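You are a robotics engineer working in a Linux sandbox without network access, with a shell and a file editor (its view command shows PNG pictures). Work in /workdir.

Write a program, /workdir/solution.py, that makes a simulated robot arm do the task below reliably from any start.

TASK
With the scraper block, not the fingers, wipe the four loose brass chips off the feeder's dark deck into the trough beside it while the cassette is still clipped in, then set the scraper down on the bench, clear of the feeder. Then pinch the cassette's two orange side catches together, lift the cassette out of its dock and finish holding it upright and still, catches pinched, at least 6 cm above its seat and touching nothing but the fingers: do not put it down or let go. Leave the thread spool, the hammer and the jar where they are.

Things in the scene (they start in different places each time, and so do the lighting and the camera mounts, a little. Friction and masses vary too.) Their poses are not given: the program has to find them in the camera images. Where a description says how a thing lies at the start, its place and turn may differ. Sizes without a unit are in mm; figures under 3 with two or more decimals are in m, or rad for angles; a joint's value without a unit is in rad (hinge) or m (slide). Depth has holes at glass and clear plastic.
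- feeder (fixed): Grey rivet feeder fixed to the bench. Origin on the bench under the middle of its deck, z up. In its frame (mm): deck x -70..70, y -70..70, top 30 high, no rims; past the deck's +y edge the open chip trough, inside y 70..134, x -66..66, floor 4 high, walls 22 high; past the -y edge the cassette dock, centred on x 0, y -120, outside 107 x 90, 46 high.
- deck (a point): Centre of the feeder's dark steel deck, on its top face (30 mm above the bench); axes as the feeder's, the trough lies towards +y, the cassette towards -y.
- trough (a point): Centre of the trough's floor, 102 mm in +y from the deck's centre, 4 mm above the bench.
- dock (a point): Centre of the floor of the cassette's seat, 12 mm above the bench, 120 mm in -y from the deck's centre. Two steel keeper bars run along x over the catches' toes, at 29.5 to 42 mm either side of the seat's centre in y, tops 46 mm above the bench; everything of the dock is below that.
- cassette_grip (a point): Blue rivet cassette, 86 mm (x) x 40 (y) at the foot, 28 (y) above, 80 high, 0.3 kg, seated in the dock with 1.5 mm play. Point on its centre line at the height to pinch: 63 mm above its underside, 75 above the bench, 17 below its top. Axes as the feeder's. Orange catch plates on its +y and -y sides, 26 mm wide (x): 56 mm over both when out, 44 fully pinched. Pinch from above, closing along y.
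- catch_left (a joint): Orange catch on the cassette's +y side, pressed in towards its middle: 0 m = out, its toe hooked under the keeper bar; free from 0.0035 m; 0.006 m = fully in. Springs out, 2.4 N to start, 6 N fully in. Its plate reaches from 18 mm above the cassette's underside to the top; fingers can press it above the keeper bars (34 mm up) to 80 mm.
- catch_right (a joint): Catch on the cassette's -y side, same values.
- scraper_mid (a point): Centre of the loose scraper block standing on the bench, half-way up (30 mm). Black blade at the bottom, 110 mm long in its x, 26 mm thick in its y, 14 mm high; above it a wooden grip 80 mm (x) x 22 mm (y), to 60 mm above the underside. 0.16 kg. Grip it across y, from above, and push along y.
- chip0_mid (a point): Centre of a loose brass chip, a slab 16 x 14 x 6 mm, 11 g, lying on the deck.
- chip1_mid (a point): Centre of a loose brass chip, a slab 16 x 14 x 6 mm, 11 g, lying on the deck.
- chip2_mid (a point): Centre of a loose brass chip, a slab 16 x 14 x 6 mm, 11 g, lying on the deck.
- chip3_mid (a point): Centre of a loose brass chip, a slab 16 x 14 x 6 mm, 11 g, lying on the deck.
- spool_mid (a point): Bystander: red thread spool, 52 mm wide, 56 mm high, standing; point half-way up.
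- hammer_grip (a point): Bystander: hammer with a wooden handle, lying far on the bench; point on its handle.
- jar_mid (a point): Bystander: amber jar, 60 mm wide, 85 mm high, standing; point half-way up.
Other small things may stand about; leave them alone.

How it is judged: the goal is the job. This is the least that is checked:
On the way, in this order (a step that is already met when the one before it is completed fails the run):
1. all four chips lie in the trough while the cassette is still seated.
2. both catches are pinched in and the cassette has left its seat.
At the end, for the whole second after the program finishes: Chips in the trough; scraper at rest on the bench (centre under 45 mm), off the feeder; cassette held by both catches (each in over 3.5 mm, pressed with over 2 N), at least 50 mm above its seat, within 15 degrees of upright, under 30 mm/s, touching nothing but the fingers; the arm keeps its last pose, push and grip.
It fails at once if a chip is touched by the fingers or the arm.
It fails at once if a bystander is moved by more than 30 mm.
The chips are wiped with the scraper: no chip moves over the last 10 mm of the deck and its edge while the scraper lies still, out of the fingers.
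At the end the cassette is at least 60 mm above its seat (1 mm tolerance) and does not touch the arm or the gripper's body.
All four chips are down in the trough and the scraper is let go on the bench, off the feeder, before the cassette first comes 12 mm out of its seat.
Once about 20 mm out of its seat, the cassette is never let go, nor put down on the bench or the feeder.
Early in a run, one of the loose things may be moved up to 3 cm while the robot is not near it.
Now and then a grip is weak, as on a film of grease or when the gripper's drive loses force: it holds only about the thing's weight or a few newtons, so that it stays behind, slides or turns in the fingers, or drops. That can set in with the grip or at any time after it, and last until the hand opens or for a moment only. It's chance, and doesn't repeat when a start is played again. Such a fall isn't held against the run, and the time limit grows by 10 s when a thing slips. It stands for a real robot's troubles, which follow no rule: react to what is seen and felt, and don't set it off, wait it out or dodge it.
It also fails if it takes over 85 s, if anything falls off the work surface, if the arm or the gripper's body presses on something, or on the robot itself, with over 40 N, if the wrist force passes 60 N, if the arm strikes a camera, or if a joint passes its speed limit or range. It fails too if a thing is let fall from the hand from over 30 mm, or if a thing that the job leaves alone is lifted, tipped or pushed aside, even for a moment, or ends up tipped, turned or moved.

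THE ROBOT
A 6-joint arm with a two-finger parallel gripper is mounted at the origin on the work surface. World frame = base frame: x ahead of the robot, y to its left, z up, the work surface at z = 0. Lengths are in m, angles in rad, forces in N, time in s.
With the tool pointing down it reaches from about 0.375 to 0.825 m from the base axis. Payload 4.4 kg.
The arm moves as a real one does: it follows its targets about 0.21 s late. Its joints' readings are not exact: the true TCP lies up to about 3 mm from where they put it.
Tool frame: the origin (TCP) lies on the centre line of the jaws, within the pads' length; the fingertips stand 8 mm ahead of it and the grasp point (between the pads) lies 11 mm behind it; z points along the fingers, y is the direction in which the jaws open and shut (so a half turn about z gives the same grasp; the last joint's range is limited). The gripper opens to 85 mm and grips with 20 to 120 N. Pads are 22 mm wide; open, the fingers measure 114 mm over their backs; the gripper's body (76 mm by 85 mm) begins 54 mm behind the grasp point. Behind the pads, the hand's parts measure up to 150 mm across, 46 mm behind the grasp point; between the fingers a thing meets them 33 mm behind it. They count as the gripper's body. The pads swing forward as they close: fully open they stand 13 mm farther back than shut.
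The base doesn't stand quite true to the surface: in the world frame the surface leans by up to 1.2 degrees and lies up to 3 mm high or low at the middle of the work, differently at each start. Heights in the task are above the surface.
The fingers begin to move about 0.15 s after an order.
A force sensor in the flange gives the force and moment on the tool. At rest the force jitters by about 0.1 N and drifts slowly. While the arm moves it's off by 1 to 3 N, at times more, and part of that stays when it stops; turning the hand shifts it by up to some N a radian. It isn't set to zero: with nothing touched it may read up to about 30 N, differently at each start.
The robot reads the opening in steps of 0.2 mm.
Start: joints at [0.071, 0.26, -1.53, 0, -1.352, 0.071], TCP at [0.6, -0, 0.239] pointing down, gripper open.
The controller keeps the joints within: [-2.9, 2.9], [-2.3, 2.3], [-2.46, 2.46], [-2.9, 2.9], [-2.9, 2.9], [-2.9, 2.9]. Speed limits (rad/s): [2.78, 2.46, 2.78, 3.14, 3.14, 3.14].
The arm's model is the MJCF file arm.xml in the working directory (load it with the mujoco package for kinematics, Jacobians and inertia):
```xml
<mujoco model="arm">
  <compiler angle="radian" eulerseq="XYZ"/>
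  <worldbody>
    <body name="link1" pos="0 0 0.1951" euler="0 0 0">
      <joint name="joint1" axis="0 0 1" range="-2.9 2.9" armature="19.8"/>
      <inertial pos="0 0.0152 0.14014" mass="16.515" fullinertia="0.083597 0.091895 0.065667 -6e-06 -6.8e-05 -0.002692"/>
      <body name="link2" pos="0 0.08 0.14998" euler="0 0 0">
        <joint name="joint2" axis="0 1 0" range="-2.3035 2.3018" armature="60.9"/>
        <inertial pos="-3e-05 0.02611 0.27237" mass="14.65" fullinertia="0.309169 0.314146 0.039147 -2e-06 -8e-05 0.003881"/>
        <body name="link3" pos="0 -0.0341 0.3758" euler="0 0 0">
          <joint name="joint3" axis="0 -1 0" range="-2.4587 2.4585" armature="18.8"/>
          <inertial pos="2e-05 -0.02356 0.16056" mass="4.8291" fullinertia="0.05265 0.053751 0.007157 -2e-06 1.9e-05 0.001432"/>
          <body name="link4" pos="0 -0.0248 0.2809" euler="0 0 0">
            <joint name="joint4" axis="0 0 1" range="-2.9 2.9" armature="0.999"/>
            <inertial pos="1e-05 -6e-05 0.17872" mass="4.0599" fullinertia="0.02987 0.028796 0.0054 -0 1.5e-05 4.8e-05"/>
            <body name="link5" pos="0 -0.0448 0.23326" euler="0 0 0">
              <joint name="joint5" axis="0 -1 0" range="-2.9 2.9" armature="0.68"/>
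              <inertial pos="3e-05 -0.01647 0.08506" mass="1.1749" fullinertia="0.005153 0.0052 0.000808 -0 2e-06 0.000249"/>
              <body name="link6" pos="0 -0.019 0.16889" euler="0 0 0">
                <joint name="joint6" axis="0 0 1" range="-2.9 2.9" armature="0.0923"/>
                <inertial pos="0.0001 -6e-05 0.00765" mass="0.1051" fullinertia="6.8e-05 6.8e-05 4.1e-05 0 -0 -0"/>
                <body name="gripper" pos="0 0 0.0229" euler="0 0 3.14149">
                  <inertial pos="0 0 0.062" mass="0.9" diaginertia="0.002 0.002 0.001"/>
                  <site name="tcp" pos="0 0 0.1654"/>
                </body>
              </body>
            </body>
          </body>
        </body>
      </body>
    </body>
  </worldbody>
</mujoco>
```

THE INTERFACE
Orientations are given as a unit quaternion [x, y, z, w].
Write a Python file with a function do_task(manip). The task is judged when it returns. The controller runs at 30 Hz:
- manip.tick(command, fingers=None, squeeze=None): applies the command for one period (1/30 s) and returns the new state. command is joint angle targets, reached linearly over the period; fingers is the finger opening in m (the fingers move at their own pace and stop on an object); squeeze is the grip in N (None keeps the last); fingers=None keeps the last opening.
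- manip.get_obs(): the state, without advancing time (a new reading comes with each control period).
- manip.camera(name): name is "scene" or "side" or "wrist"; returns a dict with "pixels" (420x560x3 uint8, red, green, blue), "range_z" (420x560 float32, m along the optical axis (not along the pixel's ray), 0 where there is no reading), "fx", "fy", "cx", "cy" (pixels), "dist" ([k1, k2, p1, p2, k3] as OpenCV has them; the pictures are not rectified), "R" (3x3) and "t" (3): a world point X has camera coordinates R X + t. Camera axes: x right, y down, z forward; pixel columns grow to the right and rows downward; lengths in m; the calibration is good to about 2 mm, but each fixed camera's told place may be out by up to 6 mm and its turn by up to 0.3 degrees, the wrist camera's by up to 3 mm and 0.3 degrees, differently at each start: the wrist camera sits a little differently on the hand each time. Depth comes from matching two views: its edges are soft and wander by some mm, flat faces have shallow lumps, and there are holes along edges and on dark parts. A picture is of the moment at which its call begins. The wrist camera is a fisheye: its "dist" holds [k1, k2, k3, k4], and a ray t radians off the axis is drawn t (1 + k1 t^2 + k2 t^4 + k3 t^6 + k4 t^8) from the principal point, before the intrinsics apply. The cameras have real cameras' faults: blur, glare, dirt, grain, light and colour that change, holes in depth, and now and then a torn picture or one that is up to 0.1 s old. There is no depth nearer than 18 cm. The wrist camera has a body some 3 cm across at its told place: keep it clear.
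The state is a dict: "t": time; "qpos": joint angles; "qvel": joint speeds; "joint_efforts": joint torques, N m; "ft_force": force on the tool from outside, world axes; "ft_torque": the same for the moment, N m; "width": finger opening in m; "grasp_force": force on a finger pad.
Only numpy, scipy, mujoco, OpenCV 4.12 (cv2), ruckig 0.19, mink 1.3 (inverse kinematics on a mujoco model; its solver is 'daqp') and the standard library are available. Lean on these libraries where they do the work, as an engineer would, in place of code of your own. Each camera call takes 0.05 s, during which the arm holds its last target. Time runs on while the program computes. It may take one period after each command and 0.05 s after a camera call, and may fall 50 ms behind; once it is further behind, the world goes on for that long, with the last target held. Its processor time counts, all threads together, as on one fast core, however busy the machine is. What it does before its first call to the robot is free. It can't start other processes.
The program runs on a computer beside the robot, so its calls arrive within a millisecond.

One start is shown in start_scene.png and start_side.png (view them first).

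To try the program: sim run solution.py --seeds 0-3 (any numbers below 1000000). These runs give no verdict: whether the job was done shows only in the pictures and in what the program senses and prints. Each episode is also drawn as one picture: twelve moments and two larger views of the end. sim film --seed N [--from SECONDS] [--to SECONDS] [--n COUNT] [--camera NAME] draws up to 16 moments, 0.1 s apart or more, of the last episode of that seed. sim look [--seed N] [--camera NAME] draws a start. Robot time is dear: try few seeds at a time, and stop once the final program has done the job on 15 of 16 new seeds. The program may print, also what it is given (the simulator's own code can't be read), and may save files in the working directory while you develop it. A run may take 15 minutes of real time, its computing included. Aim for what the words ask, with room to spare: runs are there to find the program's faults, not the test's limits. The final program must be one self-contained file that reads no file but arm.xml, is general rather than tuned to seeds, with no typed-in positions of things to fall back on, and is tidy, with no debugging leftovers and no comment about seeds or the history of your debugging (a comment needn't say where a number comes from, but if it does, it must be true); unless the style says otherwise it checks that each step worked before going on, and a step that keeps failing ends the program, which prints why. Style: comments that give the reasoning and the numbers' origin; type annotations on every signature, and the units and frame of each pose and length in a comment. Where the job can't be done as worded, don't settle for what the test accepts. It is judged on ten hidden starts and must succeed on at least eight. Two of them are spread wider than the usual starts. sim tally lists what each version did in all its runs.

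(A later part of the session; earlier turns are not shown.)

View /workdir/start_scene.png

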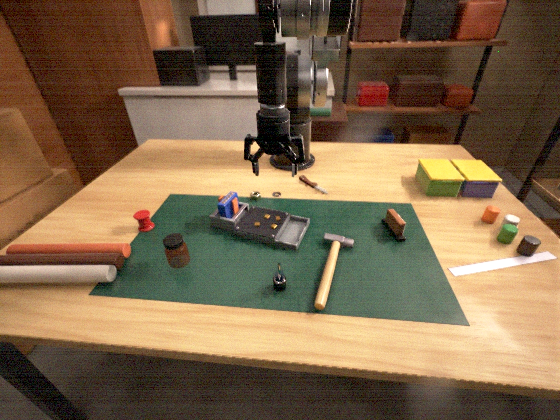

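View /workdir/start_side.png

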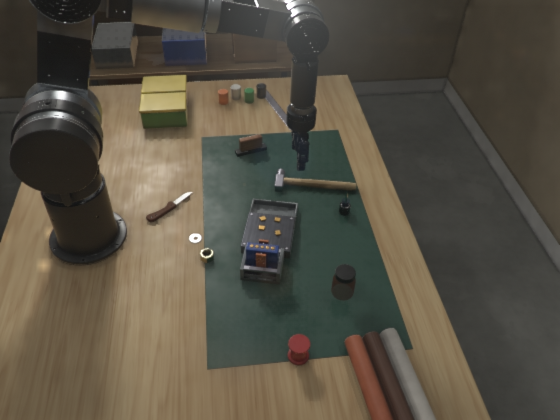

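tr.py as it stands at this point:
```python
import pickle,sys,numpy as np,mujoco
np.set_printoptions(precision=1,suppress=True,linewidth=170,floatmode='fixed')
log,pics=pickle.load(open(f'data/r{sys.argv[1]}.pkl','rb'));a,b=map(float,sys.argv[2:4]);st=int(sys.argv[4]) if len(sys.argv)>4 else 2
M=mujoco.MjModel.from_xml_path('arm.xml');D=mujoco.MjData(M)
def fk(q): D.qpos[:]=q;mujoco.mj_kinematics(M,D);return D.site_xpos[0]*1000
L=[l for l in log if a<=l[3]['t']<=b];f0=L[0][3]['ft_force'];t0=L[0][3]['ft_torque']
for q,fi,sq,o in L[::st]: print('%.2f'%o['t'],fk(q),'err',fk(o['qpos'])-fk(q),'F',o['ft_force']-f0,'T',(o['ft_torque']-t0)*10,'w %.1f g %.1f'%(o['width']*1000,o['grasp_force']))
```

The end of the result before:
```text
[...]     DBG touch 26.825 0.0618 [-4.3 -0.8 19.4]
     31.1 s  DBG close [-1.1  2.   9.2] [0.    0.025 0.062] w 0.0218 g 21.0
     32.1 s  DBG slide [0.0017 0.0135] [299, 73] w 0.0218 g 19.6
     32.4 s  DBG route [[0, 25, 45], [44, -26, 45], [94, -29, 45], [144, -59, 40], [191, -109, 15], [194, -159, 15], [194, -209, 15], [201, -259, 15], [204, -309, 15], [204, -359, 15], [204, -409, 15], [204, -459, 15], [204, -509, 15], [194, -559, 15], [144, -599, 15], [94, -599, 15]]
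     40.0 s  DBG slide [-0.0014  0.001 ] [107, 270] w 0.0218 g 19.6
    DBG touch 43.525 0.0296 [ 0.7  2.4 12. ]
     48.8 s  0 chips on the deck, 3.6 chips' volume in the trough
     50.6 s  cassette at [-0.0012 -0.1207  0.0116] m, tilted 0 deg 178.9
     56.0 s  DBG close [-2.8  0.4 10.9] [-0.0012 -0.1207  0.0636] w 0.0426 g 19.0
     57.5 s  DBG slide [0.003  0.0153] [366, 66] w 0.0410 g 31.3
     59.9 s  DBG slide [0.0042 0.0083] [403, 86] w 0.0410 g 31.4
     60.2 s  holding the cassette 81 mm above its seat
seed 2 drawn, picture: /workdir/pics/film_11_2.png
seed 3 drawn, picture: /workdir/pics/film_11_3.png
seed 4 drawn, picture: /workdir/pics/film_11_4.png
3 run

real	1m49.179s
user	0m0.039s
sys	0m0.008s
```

```bash
cd /workdir; python tr.py 01894 45.6 53.2 2; echo; python tr.py 43735 34.3 38.8 3; python - <<'E'
import pickle,numpy as np,cv2
rows=[]
for n in ('01894','76627','43735'):
    row=[]
    for name,t,P in pickle.load(open(f'data/d{n}.pkl','rb'))[:6]:
        im=np.zeros((260,280,3),np.uint8)
        for p in P[abs(P[:,1])<.018]: cv2.circle(im,(int(140+p[0]*2000),int(70-p[2]*2000)),0,(0,255,0))
        cv2.rectangle(im,(60,70),(220,162),(0,0,255));row.append(im)
    rows.append(np.hstack(row+[im*0]*(6-len(row))))
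cv2.imwrite('v0.png',np.vstack(rows))
E
```

View /workdir/v0.png

```text
45.60 [ 473.1 -181.4  165.4] err [-1.1  1.1 -0.6] F [0.0 0.0 0.0] T [0.0 0.0 0.0] w 84.9 g 0.0
45.77 [ 473.1 -181.4  165.4] err [-1.2  0.7 -0.5] F [ 0.3  0.5 -0.0] T [-0.1 -0.1 -0.1] w 84.9 g 0.0
45.83 [ 473.1 -181.4  164.5] err [-1.2  0.6  0.3] F [ 0.1  0.4 -0.2] T [-0.0 -0.0  0.1] w 84.9 g 0.0
45.90 [ 473.0 -181.5  161.5] err [-0.7  0.5  3.3] F [-0.3 -0.3  0.5] T [-0.0 -0.2 -0.1] w 80.6 g 0.0
45.97 [ 472.9 -181.6  155.7] err [0.1 0.4 9.1] F [-0.3  0.2  1.0] T [-0.0 -0.2 -0.1] w 80.0 g 0.0
46.03 [ 472.8 -181.8  147.4] err [ 1.5  0.1 17.0] F [-0.7 -0.2  0.7] T [ 0.1  0.1 -0.1] w 80.0 g 0.0
46.10 [ 472.6 -182.0  137.9] err [ 3.9 -0.5 25.0] F [-1.0  0.7  1.2] T [-0.1  0.0 -0.1] w 80.0 g 0.0
46.17 [ 472.4 -182.2  128.8] err [ 6.5 -1.2 30.6] F [ 0.3 -0.1  2.4] T [-0.1 -0.2 -0.1] w 80.0 g 0.0
46.23 [ 472.3 -182.4  121.5] err [ 6.8 -1.3 30.5] F [-0.2 -0.3  1.0] T [-0.2 -0.3 -0.0] w 80.0 g 0.0
46.30 [ 472.2 -182.5  116.9] err [ 4.7 -0.8 24.8] F [ 0.4 -0.7  0.0] T [-0.1 -0.2 -0.1] w 80.0 g 0.0
46.37 [ 472.2 -182.5  114.9] err [ 1.6 -0.1 15.9] F [-0.7 -0.6 -0.3] T [-0.0 -0.1  0.0] w 80.0 g 0.0
46.43 [ 472.2 -182.5  114.6] err [-1.1  0.5  7.3] F [-1.5 -1.7  0.2] T [0.1 0.1 0.0] w 80.0 g 0.0
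46.50 [ 472.2 -182.5  114.6] err [-2.4  0.8  1.6] F [-0.0  0.0  0.0] T [0.0 0.1 0.1] w 80.0 g 0.0
46.57 [ 472.2 -182.5  114.6] err [-2.2  0.6 -0.8] F [-0.5 -0.2 -0.9] T [ 0.0 -0.1 -0.0] w 80.0 g 0.0
46.63 [ 472.2 -182.5  114.6] err [-1.2  0.3 -0.9] F [-0.7 -0.5 -0.2] T [-0.0 -0.2 -0.1] w 80.0 g 0.0
46.70 [ 472.2 -182.5  114.6] err [-0.6  0.1 -0.9] F [-0.4  0.2  0.0] T [-0.0 -0.3 -0.1] w 80.0 g 0.0
46.77 [ 472.2 -182.5  114.6] err [-0.3  0.0 -0.9] F [-0.8  0.1  0.1] T [-0.1 -0.2 -0.2] w 80.0 g 0.0
46.83 [ 472.2 -182.5  114.6] err [-0.2 -0.0 -0.9] F [-0.8  0.1  0.2] T [ 0.0 -0.2 -0.2] w 80.0 g 0.0
46.90 [ 472.2 -182.5  114.2] err [-0.1 -0.1 -0.6] F [-0.2  0.2  0.4] T [ 0.1 -0.2 -0.1] w 80.0 g 0.0
46.97 [ 472.2 -182.5  113.0] err [ 0.0 -0.1  0.6] F [-0.6 -0.0  0.2] T [ 0.0 -0.1 -0.1] w 80.0 g 0.0
47.03 [ 472.2 -182.5  110.7] err [ 0.1 -0.1  2.8] F [-0.5 -0.0  0.2] T [ 0.1 -0.2 -0.2] w 80.0 g 0.0
47.10 [ 472.2 -182.4  107.3] err [ 0.1 -0.2  5.7] F [-0.8  0.3 -0.1] T [ 0.0 -0.2 -0.2] w 80.0 g 0.0
47.17 [ 472.2 -182.4  103.0] err [ 0.2 -0.3  9.3] F [-1.3  0.3 -0.2] T [ 0.1 -0.1 -0.1] w 80.0 g 0.0
47.23 [ 472.2 -182.4   98.3] err [ 0.9 -0.5 13.1] F [-0.6  0.5  0.2] T [ 0.0  0.0 -0.1] w 80.0 g 0.0
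47.30 [ 472.2 -182.3   93.6] err [ 1.8 -0.9 16.4] F [-0.5  0.4  0.9] T [ 0.0 -0.2 -0.0] w 80.0 g 0.0
47.37 [ 472.2 -182.3   89.0] err [ 2.3 -1.1 18.2] F [-0.3 -0.9  0.4] T [-0.0 -0.1 -0.1] w 80.0 g 0.0
47.43 [ 472.2 -182.2   84.3] err [ 2.1 -1.1 18.2] F [-0.3 -0.3  1.3] T [ 0.0 -0.1 -0.1] w 80.0 g 0.0
47.50 [ 472.2 -182.2   79.7] err [ 1.3 -0.9 16.9] F [-1.0  0.6  1.4] T [-0.1 -0.0 -0.1] w 80.0 g 0.0
47.57 [ 472.2 -182.1   75.0] err [ 0.3 -0.7 15.2] F [-0.5  0.2  1.4] T [-0.0 -0.0  0.0] w 80.0 g 0.0
47.63 [ 472.2 -182.1   70.3] err [-0.5 -0.5 13.7] F [-0.6 -0.3  0.4] T [-0.0 -0.1  0.0] w 80.0 g 0.0
47.70 [ 472.2 -182.0   65.7] err [-0.9 -0.4 12.9] F [-0.7  0.8  1.6] T [-0.1 -0.1 -0.1] w 80.0 g 0.0
47.77 [ 472.2 -182.0   61.4] err [-0.9 -0.5 12.5] F [-1.1  0.3  0.6] T [-0.1 -0.0 -0.1] w 80.0 g 0.0
47.83 [ 472.2 -182.0   58.2] err [-0.7 -0.6 11.6] F [-0.3 -0.4  1.0] T [-0.0 -0.1 -0.1] w 80.0 g 0.0
47.90 [ 472.2 -181.9   56.0] err [-0.5 -0.7  9.9] F [-0.6  0.6  1.1] T [-0.1 -0.2 -0.0] w 80.0 g 0.0
47.97 [ 472.2 -181.9   54.8] err [-0.4 -0.7  7.5] F [0.2 0.1 0.6] T [-0.0  0.0 -0.0] w 80.0 g 0.0
48.03 [ 472.2 -181.9   54.6] err [-0.5 -0.7  4.7] F [-0.1 -0.5  0.5] T [-0.1 -0.1  0.0] w 80.0 g 0.0
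48.10 [ 472.2 -181.9   54.6] err [-0.7 -0.3  2.3] F [ 0.3 -0.5  0.7] T [ 0.1 -0.1 -0.1] w 80.0 g 0.0
48.17 [ 472.2 -181.9   54.6] err [-0.7 -0.3  0.9] F [-0.1  0.0  0.7] T [ 0.0 -0.1 -0.0] w 80.0 g 0.0
48.23 [ 472.2 -181.9   54.6] err [-0.6 -0.3  0.3] F [-0.3 -0.2  0.4] T [ 0.1 -0.0  0.0] w 80.0 g 0.0
48.30 [ 472.2 -181.9   54.6] err [-0.3 -0.4  0.3] F [-0.1  0.0  0.6] T [-0.1 -0.0 -0.0] w 80.0 g 0.0
48.37 [ 472.2 -181.9   54.6] err [-0.1 -0.5  0.2] F [0.3 0.3 0.5] T [-0.1 -0.2 -0.0] w 80.0 g 0.0
48.43 [ 472.2 -181.9   55.0] err [-0.0 -0.5 -0.2] F [0.1 0.0 0.2] T [ 0.1 -0.2 -0.1] w 80.0 g 0.0
48.50 [ 472.2 -181.9   55.8] err [-0.0 -0.5 -1.0] F [ 0.4 -0.1  0.6] T [-0.1 -0.1 -0.1] w 80.0 g 0.0
48.57 [ 472.2 -181.9   57.0] err [-0.0 -0.5 -2.2] F [ 0.1 -0.1  0.8] T [-0.0 -0.0 -0.0] w 80.0 g 0.0
48.63 [ 472.2 -182.0   58.2] err [-0.0 -0.5 -3.4] F [0.1 0.2 0.6] T [ 0.0 -0.2 -0.1] w 80.0 g 0.0
48.70 [ 472.2 -182.0   59.1] err [-0.1 -0.4 -4.3] F [-0.2 -0.0  0.6] T [ 0.0 -0.1  0.1] w 80.0 g 0.0
48.77 [ 472.2 -182.0   59.5] err [-0.0 -0.4 -4.7] F [-0.1 -0.1  0.6] T [ 0.1 -0.0 -0.0] w 80.0 g 0.0
48.83 [ 472.2 -182.0   59.6] err [-0.0 -0.4 -4.7] F [ 0.3 -0.3  0.3] T [-0.1 -0.4 -0.1] w 80.0 g 0.0
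48.90 [ 472.2 -182.0   59.6] err [-0.9 -0.2 -4.1] F [-0.2  0.5  0.3] T [ 0.0  0.1 -0.0] w 80.0 g 0.0
48.97 [ 472.2 -182.0   59.6] err [-1.1 -0.1 -3.2] F [-0.2  0.6  0.2] T [ 0.0 -0.0 -0.0] w 80.0 g 0.0
49.03 [ 472.2 -182.0   59.6] err [-1.0 -0.1 -2.2] F [-0.5  0.4  0.5] T [ 0.1 -0.2 -0.1] w 80.0 g 0.0
49.10 [ 472.2 -182.0   59.6] err [-0.8 -0.2 -1.3] F [-0.5  0.4  0.3] T [ 0.0 -0.1 -0.0] w 80.0 g 0.0
49.17 [ 472.2 -182.0   59.6] err [-0.7 -0.1 -0.7] F [0.1 0.7 0.2] T [ 0.1 -0.2 -0.1] w 80.0 g 0.0
49.23 [ 472.2 -182.0   59.6] err [-0.6  0.2 -0.5] F [-0.0  0.1  0.1] T [ 0.1 -0.2 -0.1] w 80.0 g 0.0
49.30 [ 472.2 -182.0   59.6] err [-0.6  0.4 -0.5] F [ 0.1  0.1 -0.3] T [ 0.1 -0.1 -0.1] w 80.0 g 0.0
49.37 [ 472.2 -182.0   59.6] err [-0.7  0.5 -0.5] F [ 0.1  0.2 -0.6] T [ 0.2 -0.2 -0.1] w 80.0 g 0.0
49.43 [ 472.2 -182.0   59.6] err [-0.7  0.5 -0.5] F [-0.3  0.2 -0.3] T [ 0.2 -0.2 -0.1] w 80.0 g 0.0
49.50 [ 472.2 -182.0   59.6] err [-0.8  0.5 -0.5] F [-0.2  0.1  0.0] T [ 0.1 -0.2 -0.1] w 80.0 g 0.0
49.57 [ 472.2 -182.0   59.6] err [-0.8  0.5 -0.5] F [ 0.2 -0.1  0.1] T [ 0.1 -0.1 -0.1] w 80.0 g 0.0
49.63 [ 472.2 -182.0   59.6] err [-0.8  0.5 -0.5] F [-0.1  0.1 -0.3] T [ 0.1 -0.2 -0.0] w 80.0 g 0.0
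49.70 [ 472.2 -182.0   59.6] err [-0.8  0.5 -0.5] F [-0.2  0.2 -0.5] T [ 0.2 -0.1  0.0] w 80.0 g 0.0
49.77 [ 472.2 -182.0   59.6] err [-0.8  0.5 -0.5] F [ 0.0  0.1 -0.5] T [ 0.1 -0.1 -0.0] w 80.0 g 0.0
49.83 [ 472.2 -182.0   59.6] err [-0.9  0.5 -0.5] F [ 0.0 -0.1 -0.4] T [ 0.0 -0.2 -0.1] w 80.0 g 0.0
49.90 [ 472.2 -182.0   59.6] err [-0.9  0.5 -0.5] F [-0.3  0.2 -0.1] T [-0.0 -0.1 -0.0] w 80.0 g 0.0
49.97 [ 472.2 -182.0   59.6] err [-0.9  0.5 -0.5] F [-0.1  0.1 -0.4] T [ 0.1 -0.1 -0.1] w 80.0 g 0.0
50.03 [ 472.2 -182.0   59.6] err [-0.8  0.5 -0.5] F [-0.1 -0.1 -0.7] T [ 0.1 -0.1 -0.1] w 80.0 g 0.0
50.10 [ 472.2 -182.0   59.6] err [-0.9  0.5 -0.5] F [-0.1 -0.2 -0.5] T [ 0.1 -0.2 -0.0] w 80.0 g 0.0
50.17 [ 472.2 -182.0   59.6] err [-0.9  0.5 -0.5] F [-0.0  0.1 -0.3] T [ 0.1 -0.2 -0.1] w 80.0 g 0.0
50.23 [ 472.2 -182.0   59.6] err [-0.9  0.5 -0.5] F [-0.2  0.3 -0.4] T [ 0.1 -0.2 -0.0] w 80.0 g 0.0
50.30 [ 472.2 -182.0   59.6] err [-0.9  0.5 -0.5] F [-0.2  0.2 -0.6] T [ 0.1 -0.2 -0.0] w 80.0 g 0.0
50.37 [ 472.2 -182.0   59.6] err [-0.6  0.5 -0.3] F [-0.4  0.3 -0.5] T [ 0.1 -0.0 -0.0] w 80.0 g 0.0
50.43 [ 472.2 -182.0   59.6] err [-0.0  0.3  0.1] F [-0.3  0.2  0.1] T [ 0.1 -0.2 -0.1] w 80.0 g 0.0
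50.50 [ 472.2 -182.0   59.6] err [0.4 0.1 0.4] F [-0.3  0.3 -0.4] T [ 0.1 -0.2 -0.1] w 80.0 g 0.0
50.57 [ 472.2 -182.0   59.6] err [0.5 0.1 0.4] F [-0.2  0.4 -0.2] T [-0.1 -0.2 -0.1] w 74.2 g 0.0
50.63 [ 472.2 -182.0   59.6] err [0.5 0.1 0.4] F [-0.4  0.3 -0.1] T [ 0.1 -0.1 -0.2] w 65.1 g 0.0
50.70 [ 472.2 -182.0   59.6] err [0.5 0.1 0.5] F [-0.8  2.9  2.9] T [ 6.2 -0.4  0.2] w 55.4 g 1.4
50.77 [ 472.2 -182.0   59.6] err [0.6 0.1 0.5] F [-0.5  1.0 10.3] T [ 2.4 -0.1  0.9] w 45.3 g 5.7
50.83 [ 472.2 -182.0   59.6] err [0.7 0.3 0.7] F [ 1.5 20.3 18.7] T [43.0 -5.0  1.7] w 42.8 g 17.8
50.90 [ 472.2 -182.0   59.6] err [0.7 0.3 0.9] F [ 0.9 19.3 12.8] T [39.9 -3.1  1.8] w 42.6 g 18.7
50.97 [ 472.2 -181.8   59.6] err [0.7 0.1 0.8] F [ 0.2 18.8 12.5] T [39.9 -3.0  1.7] w 42.6 g 18.7
51.03 [ 472.3 -181.5   59.6] err [ 0.6 -0.2  0.9] F [ 0.5 18.6 12.5] T [39.8 -3.0  1.8] w 42.6 g 18.7
51.10 [ 472.4 -181.2   59.6] err [ 0.5 -0.5  0.8] F [ 0.5 18.5 13.0] T [39.9 -2.9  1.7] w 42.6 g 18.7
51.17 [ 472.5 -180.8   59.6] err [ 0.4 -0.9  0.8] F [ 0.3 18.5 12.9] T [39.5 -2.8  1.7] w 42.6 g 18.7
51.23 [ 472.6 -180.5   59.6] err [ 0.4 -1.0  0.8] F [-1.8 11.9 11.6] T [24.9  2.6  1.7] w 42.6 g 18.8
51.30 [ 472.6 -180.2   59.6] err [ 0.4 -1.1  0.8] F [-3.2  5.5 10.1] T [11.0  5.2  1.4] w 42.6 g 18.9
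51.37 [ 472.7 -180.1   59.6] err [ 0.5 -1.2  0.9] F [-2.6  1.6  9.3] T [2.4 4.2 1.0] w 42.4 g 19.0
51.43 [ 472.7 -180.1   59.6] err [ 0.6 -1.1  0.9] F [-5.2 -1.3 28.6] T [-2.9  9.5  0.9] w 41.8 g 29.0
51.50 [ 472.7 -180.1   59.6] err [ 0.6 -1.1  0.9] F [-6.1 -4.0 28.5] T [-7.5 11.1  0.8] w 41.8 g 28.9
51.57 [ 472.7 -180.1   59.6] err [ 0.6 -1.1  0.9] F [-6.0 -4.1 28.1] T [-8.7 11.6  0.9] w 41.8 g 28.9
51.63 [ 472.7 -180.1   59.6] err [ 0.6 -1.1  0.9] F [-6.4 -4.8 28.6] T [-9.3 11.7  0.9] w 41.8 g 28.9
51.70 [ 472.7 -180.1   59.6] err [ 0.6 -1.1  0.9] F [-6.2 -4.5 28.3] T [-9.7 12.0  0.8] w 41.8 g 28.9
51.77 [ 473.3 -181.2   60.5] err [-0.0 -0.0 -0.0] F [-6.2 -5.0 28.2] T [-10.0  11.9   0.8] w 41.8 g 28.9
51.83 [ 473.3 -181.2   60.5] err [-0.0  0.0 -0.0] F [-6.5 -4.9 27.8] T [-9.9 12.0  0.8] w 41.8 g 28.9
51.90 [ 473.3 -181.2   60.5] err [-0.0  0.0 -0.0] F [-6.5 -4.5 27.8] T [-9.9 12.4  0.8] w 41.8 g 28.8
51.97 [ 473.3 -181.2   60.5] err [ 0.3 -0.0  0.2] F [-4.5  0.8 14.7] T [0.9 8.1 0.2] w 41.6 g 28.5
52.03 [ 473.3 -181.2   60.4] err [ 0.4 -0.0  0.3] F [-3.1  0.3  9.2] T [1.0 5.7 0.0] w 41.4 g 29.2
52.10 [ 473.3 -181.2   60.3] err [ 0.4 -0.0  0.5] F [-3.0  0.5  9.2] T [1.0 5.6 0.0] w 41.4 g 29.2
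52.17 [ 473.3 -181.2   60.0] err [ 0.4 -0.1  0.7] F [-3.0  0.6  8.9] T [1.0 5.7 0.0] w 41.4 g 29.2
52.23 [ 473.3 -181.2   59.8] err [ 0.4 -0.1  0.9] F [-3.3  0.4  9.7] T [1.0 5.6 0.0] w 41.4 g 29.2
52.30 [ 473.3 -181.2   59.7] err [ 0.4 -0.1  1.1] F [-3.2  0.6  9.0] T [1.0 5.6 0.0] w 41.4 g 29.2
52.37 [ 473.3 -181.2   59.6] err [ 0.4 -0.0  1.2] F [-3.4  0.6  9.1] T [1.0 5.6 0.1] w 41.4 g 29.2
52.43 [ 473.3 -181.2   59.5] err [ 0.4 -0.1  1.2] F [-3.0  0.4  9.0] T [ 1.0  5.6 -0.0] w 41.4 g 29.2
52.50 [ 473.3 -181.2   59.5] err [ 0.4 -0.1  1.2] F [-3.0  0.6  9.4] T [0.9 5.6 0.0] w 41.4 g 29.2
52.57 [ 473.3 -181.2   59.5] err [ 0.4 -0.1  1.2] F [-2.9  0.4  9.2] T [1.1 5.6 0.1] w 41.4 g 29.2
52.63 [ 473.3 -181.2   59.5] err [ 0.4 -0.1  1.2] F [-3.3  0.8  9.4] T [0.9 5.6 0.1] w 41.4 g 29.2
52.70 [ 473.3 -181.2   59.5] err [ 0.4 -0.0  1.2] F [ 0.3  0.0 -1.7] T [ 0.0 -0.2 -0.1] w 47.3 g 4.8
52.77 [ 473.3 -181.2   59.5] err [ 0.4 -0.0  1.2] F [-0.4  0.1  0.0] T [-0.2  0.1  0.0] w 57.0 g 0.0
52.83 [ 473.3 -181.2   59.5] err [ 0.4 -0.0  1.2] F [-0.3  0.0  0.3] T [ 0.1 -0.2 -0.0] w 66.7 g 0.0
52.90 [ 473.3 -181.2   59.5] err [ 0.4 -0.1  1.2] F [-0.3 -0.4  0.3] T [ 0.0 -0.1 -0.1] w 75.8 g 0.0
52.97 [ 473.3 -181.2   59.5] err [ 0.4 -0.1  1.2] F [-0.4 -0.3  0.4] T [ 0.0 -0.0 -0.0] w 80.0 g 0.0
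53.03 [ 473.3 -181.2   59.5] err [ 0.4 -0.1  1.2] F [-0.1 -0.3  0.2] T [ 0.1 -0.1 -0.1] w 80.0 g 0.0
53.10 [ 473.3 -181.2   59.6] err [ 0.4 -0.1  1.2] F [-0.3  0.2  0.4] T [ 0.0 -0.2 -0.1] w 80.0 g 0.0

34.52 [512.1 325.5  44.7] err [0.3 0.2 0.3] F [0.0 0.0 0.0] T [0.0 0.0 0.0] w 21.8 g 20.1
34.62 [512.1 325.5  44.3] err [0.3 0.2 0.7] F [ 0.3  0.1 -0.4] T [-0.0 -0.0  0.0] w 21.8 g 20.1
34.72 [512.1 325.5  43.5] err [0.3 0.2 1.5] F [0.2 0.0 0.0] T [-0.1  0.0  0.1] w 21.8 g 20.1
34.82 [512.1 325.5  43.1] err [0.3 0.2 1.8] F [ 0.1 -0.1 -0.0] T [ 0.0 -0.2  0.1] w 21.8 g 20.1
34.92 [512.1 325.5  43.1] err [0.3 0.2 1.9] F [ 0.5 -0.0  0.3] T [-0.1 -0.1  0.2] w 21.8 g 20.1
35.02 [512.1 325.5  43.1] err [0.3 0.2 1.8] F [0.1 0.0 0.2] T [-0.0 -0.0  0.1] w 21.8 g 20.1
35.12 [512.1 325.5  43.1] err [0.3 0.2 1.8] F [ 0.5 -0.2  0.2] T [-0.1 -0.1  0.1] w 21.8 g 20.1
35.22 [512.1 325.5  43.1] err [0.1 0.1 1.4] F [0.3 0.1 0.1] T [0.1 0.0 0.0] w 21.8 g 20.1
35.32 [512.1 325.5  43.1] err [-0.2 -0.1  0.7] F [-0.1  0.0  0.3] T [-0.0  0.1  0.1] w 21.8 g 20.1
35.42 [512.1 325.5  43.1] err [-0.4 -0.3  0.2] F [-0.5 -0.1  0.5] T [-0.0  0.0  0.1] w 21.8 g 20.1
35.52 [512.1 325.5  43.1] err [-0.4 -0.3  0.1] F [-0.3  0.3  0.6] T [-0.1 -0.0  0.2] w 21.8 g 20.1
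35.62 [512.1 325.5  43.0] err [-0.1 -0.0  0.2] F [-0.1  0.0  0.2] T [ 0.1 -0.1  0.1] w 21.8 g 20.1
35.72 [512.1 325.5  42.7] err [0.1 0.1 0.5] F [ 0.1 -0.3  0.8] T [-0.1 -0.0  0.1] w 21.8 g 20.1
35.82 [512.1 325.5  42.3] err [0.3 0.3 1.0] F [ 0.0 -0.2  0.5] T [0.0 0.0 0.0] w 21.8 g 20.1
35.92 [512.1 325.5  41.8] err [0.5 0.4 1.5] F [-0.1 -0.1  0.6] T [ 0.0 -0.0  0.2] w 21.8 g 20.1
36.02 [512.2 325.6  41.3] err [0.7 0.5 1.9] F [-0.2 -0.3  0.6] T [-0.1 -0.0  0.2] w 21.8 g 20.1
36.12 [512.2 325.6  40.8] err [0.6 0.5 1.7] F [-0.3  0.3  0.5] T [-0.0 -0.0  0.1] w 21.8 g 20.1
36.22 [512.2 325.6  40.3] err [0.5 0.5 1.4] F [-0.4 -0.0  0.2] T [-0.0  0.1  0.1] w 21.8 g 20.1
36.32 [512.2 325.6  39.8] err [0.6 0.5 1.3] F [-0.2 -0.0  0.4] T [0.0 0.2 0.1] w 21.8 g 20.1
36.42 [512.2 325.6  39.3] err [0.7 0.6 1.5] F [-0.4  0.2  0.5] T [-0.0  0.0  0.0] w 21.8 g 20.1
36.52 [512.2 325.6  38.8] err [0.8 0.7 1.7] F [-0.6  0.3  0.7] T [-0.1 -0.0  0.1] w 21.8 g 20.1
36.62 [512.2 325.6  38.3] err [0.9 0.8 1.9] F [-1.2  0.1  0.6] T [-0.0 -0.1  0.1] w 21.8 g 20.1
36.72 [512.2 325.6  37.8] err [0.9 0.8 1.9] F [-0.4  0.2  0.7] T [0.0 0.1 0.1] w 21.8 g 20.1
36.82 [512.2 325.6  37.3] err [0.7 0.7 1.7] F [-0.2  0.2  1.0] T [ 0.0  0.1 -0.0] w 21.8 g 20.1
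36.92 [512.2 325.6  36.8] err [-0.0  0.1  1.1] F [-0.8 -0.0  0.6] T [-0.1  0.1  0.1] w 21.8 g 20.1
37.02 [512.3 325.6  36.3] err [-0.3 -0.1  0.8] F [0.0 0.3 0.7] T [-0.0  0.0  0.1] w 21.8 g 20.1
37.12 [512.3 325.6  35.8] err [-0.2 -0.0  0.9] F [0.5 0.2 0.3] T [-0.0 -0.0  0.1] w 21.8 g 20.1
37.22 [512.3 325.6  35.3] err [-0.2  0.0  0.9] F [0.3 0.3 0.9] T [ 0.1 -0.0  0.1] w 21.8 g 20.1
37.32 [512.3 325.6  34.8] err [-0.1  0.1  1.0] F [0.5 0.7 1.3] T [-0.1 -0.0  0.1] w 21.8 g 20.1
37.42 [512.3 325.6  34.3] err [-0.1  0.1  1.0] F [-0.1  0.3  1.2] T [-0.1 -0.1  0.1] w 21.8 g 20.1
37.52 [512.3 325.6  33.8] err [-0.0  0.2  1.1] F [0.5 0.1 1.1] T [ 0.0 -0.1  0.0] w 21.8 g 20.1
37.62 [512.3 325.6  33.3] err [0.0 0.2 1.1] F [ 0.4 -0.0  0.7] T [ 0.0 -0.1  0.1] w 21.8 g 20.1
37.72 [512.3 325.6  32.8] err [0.0 0.2 1.1] F [ 0.1 -0.3  1.0] T [-0.1 -0.1  0.1] w 21.8 g 20.1
37.82 [512.3 325.6  32.3] err [0.1 0.3 1.2] F [0.0 0.1 0.9] T [-0.0  0.1  0.0] w 21.8 g 20.1
37.92 [512.3 325.6  31.8] err [0.1 0.3 1.2] F [-0.0  0.2  0.6] T [-0.1  0.0  0.1] w 21.8 g 20.1
38.02 [512.4 325.6  31.3] err [0.2 0.4 1.3] F [-0.0 -0.3  1.0] T [ 0.1 -0.0  0.1] w 21.8 g 20.1
38.12 [512.4 325.6  30.8] err [0.1 0.3 1.2] F [-0.3  0.4  0.1] T [ 0.1 -0.1  0.1] w 21.8 g 20.1
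38.22 [512.4 325.6  30.4] err [-0.4 -0.1  0.7] F [-1.0 -0.2  3.6] T [0.8 0.4 0.3] w 21.8 g 20.5
38.32 [512.3 325.6  32.0] err [-0.4 -0.1 -1.0] F [-5.6  0.5 27.6] T [2.5 5.8 0.4] w 21.8 g 23.7
38.42 [512.3 325.6  32.0] err [-0.4 -0.1 -1.0] F [-5.3  0.9 27.4] T [2.5 5.8 0.4] w 21.8 g 23.7
38.52 [512.3 325.6  32.0] err [-0.5 -0.2 -1.2] F [-0.3 -0.5  2.6] T [-0.3  0.1 -0.0] w 32.7 g 0.0
38.62 [512.3 325.6  32.0] err [-0.5 -0.2 -1.1] F [ 0.1 -0.9  2.7] T [-0.1  0.0  0.0] w 45.5 g 0.0
38.72 [512.3 325.6  32.0] err [-0.5 -0.2 -1.1] F [-0.4 -0.4  2.5] T [-0.1 -0.1  0.1] w 45.9 g 0.0
```

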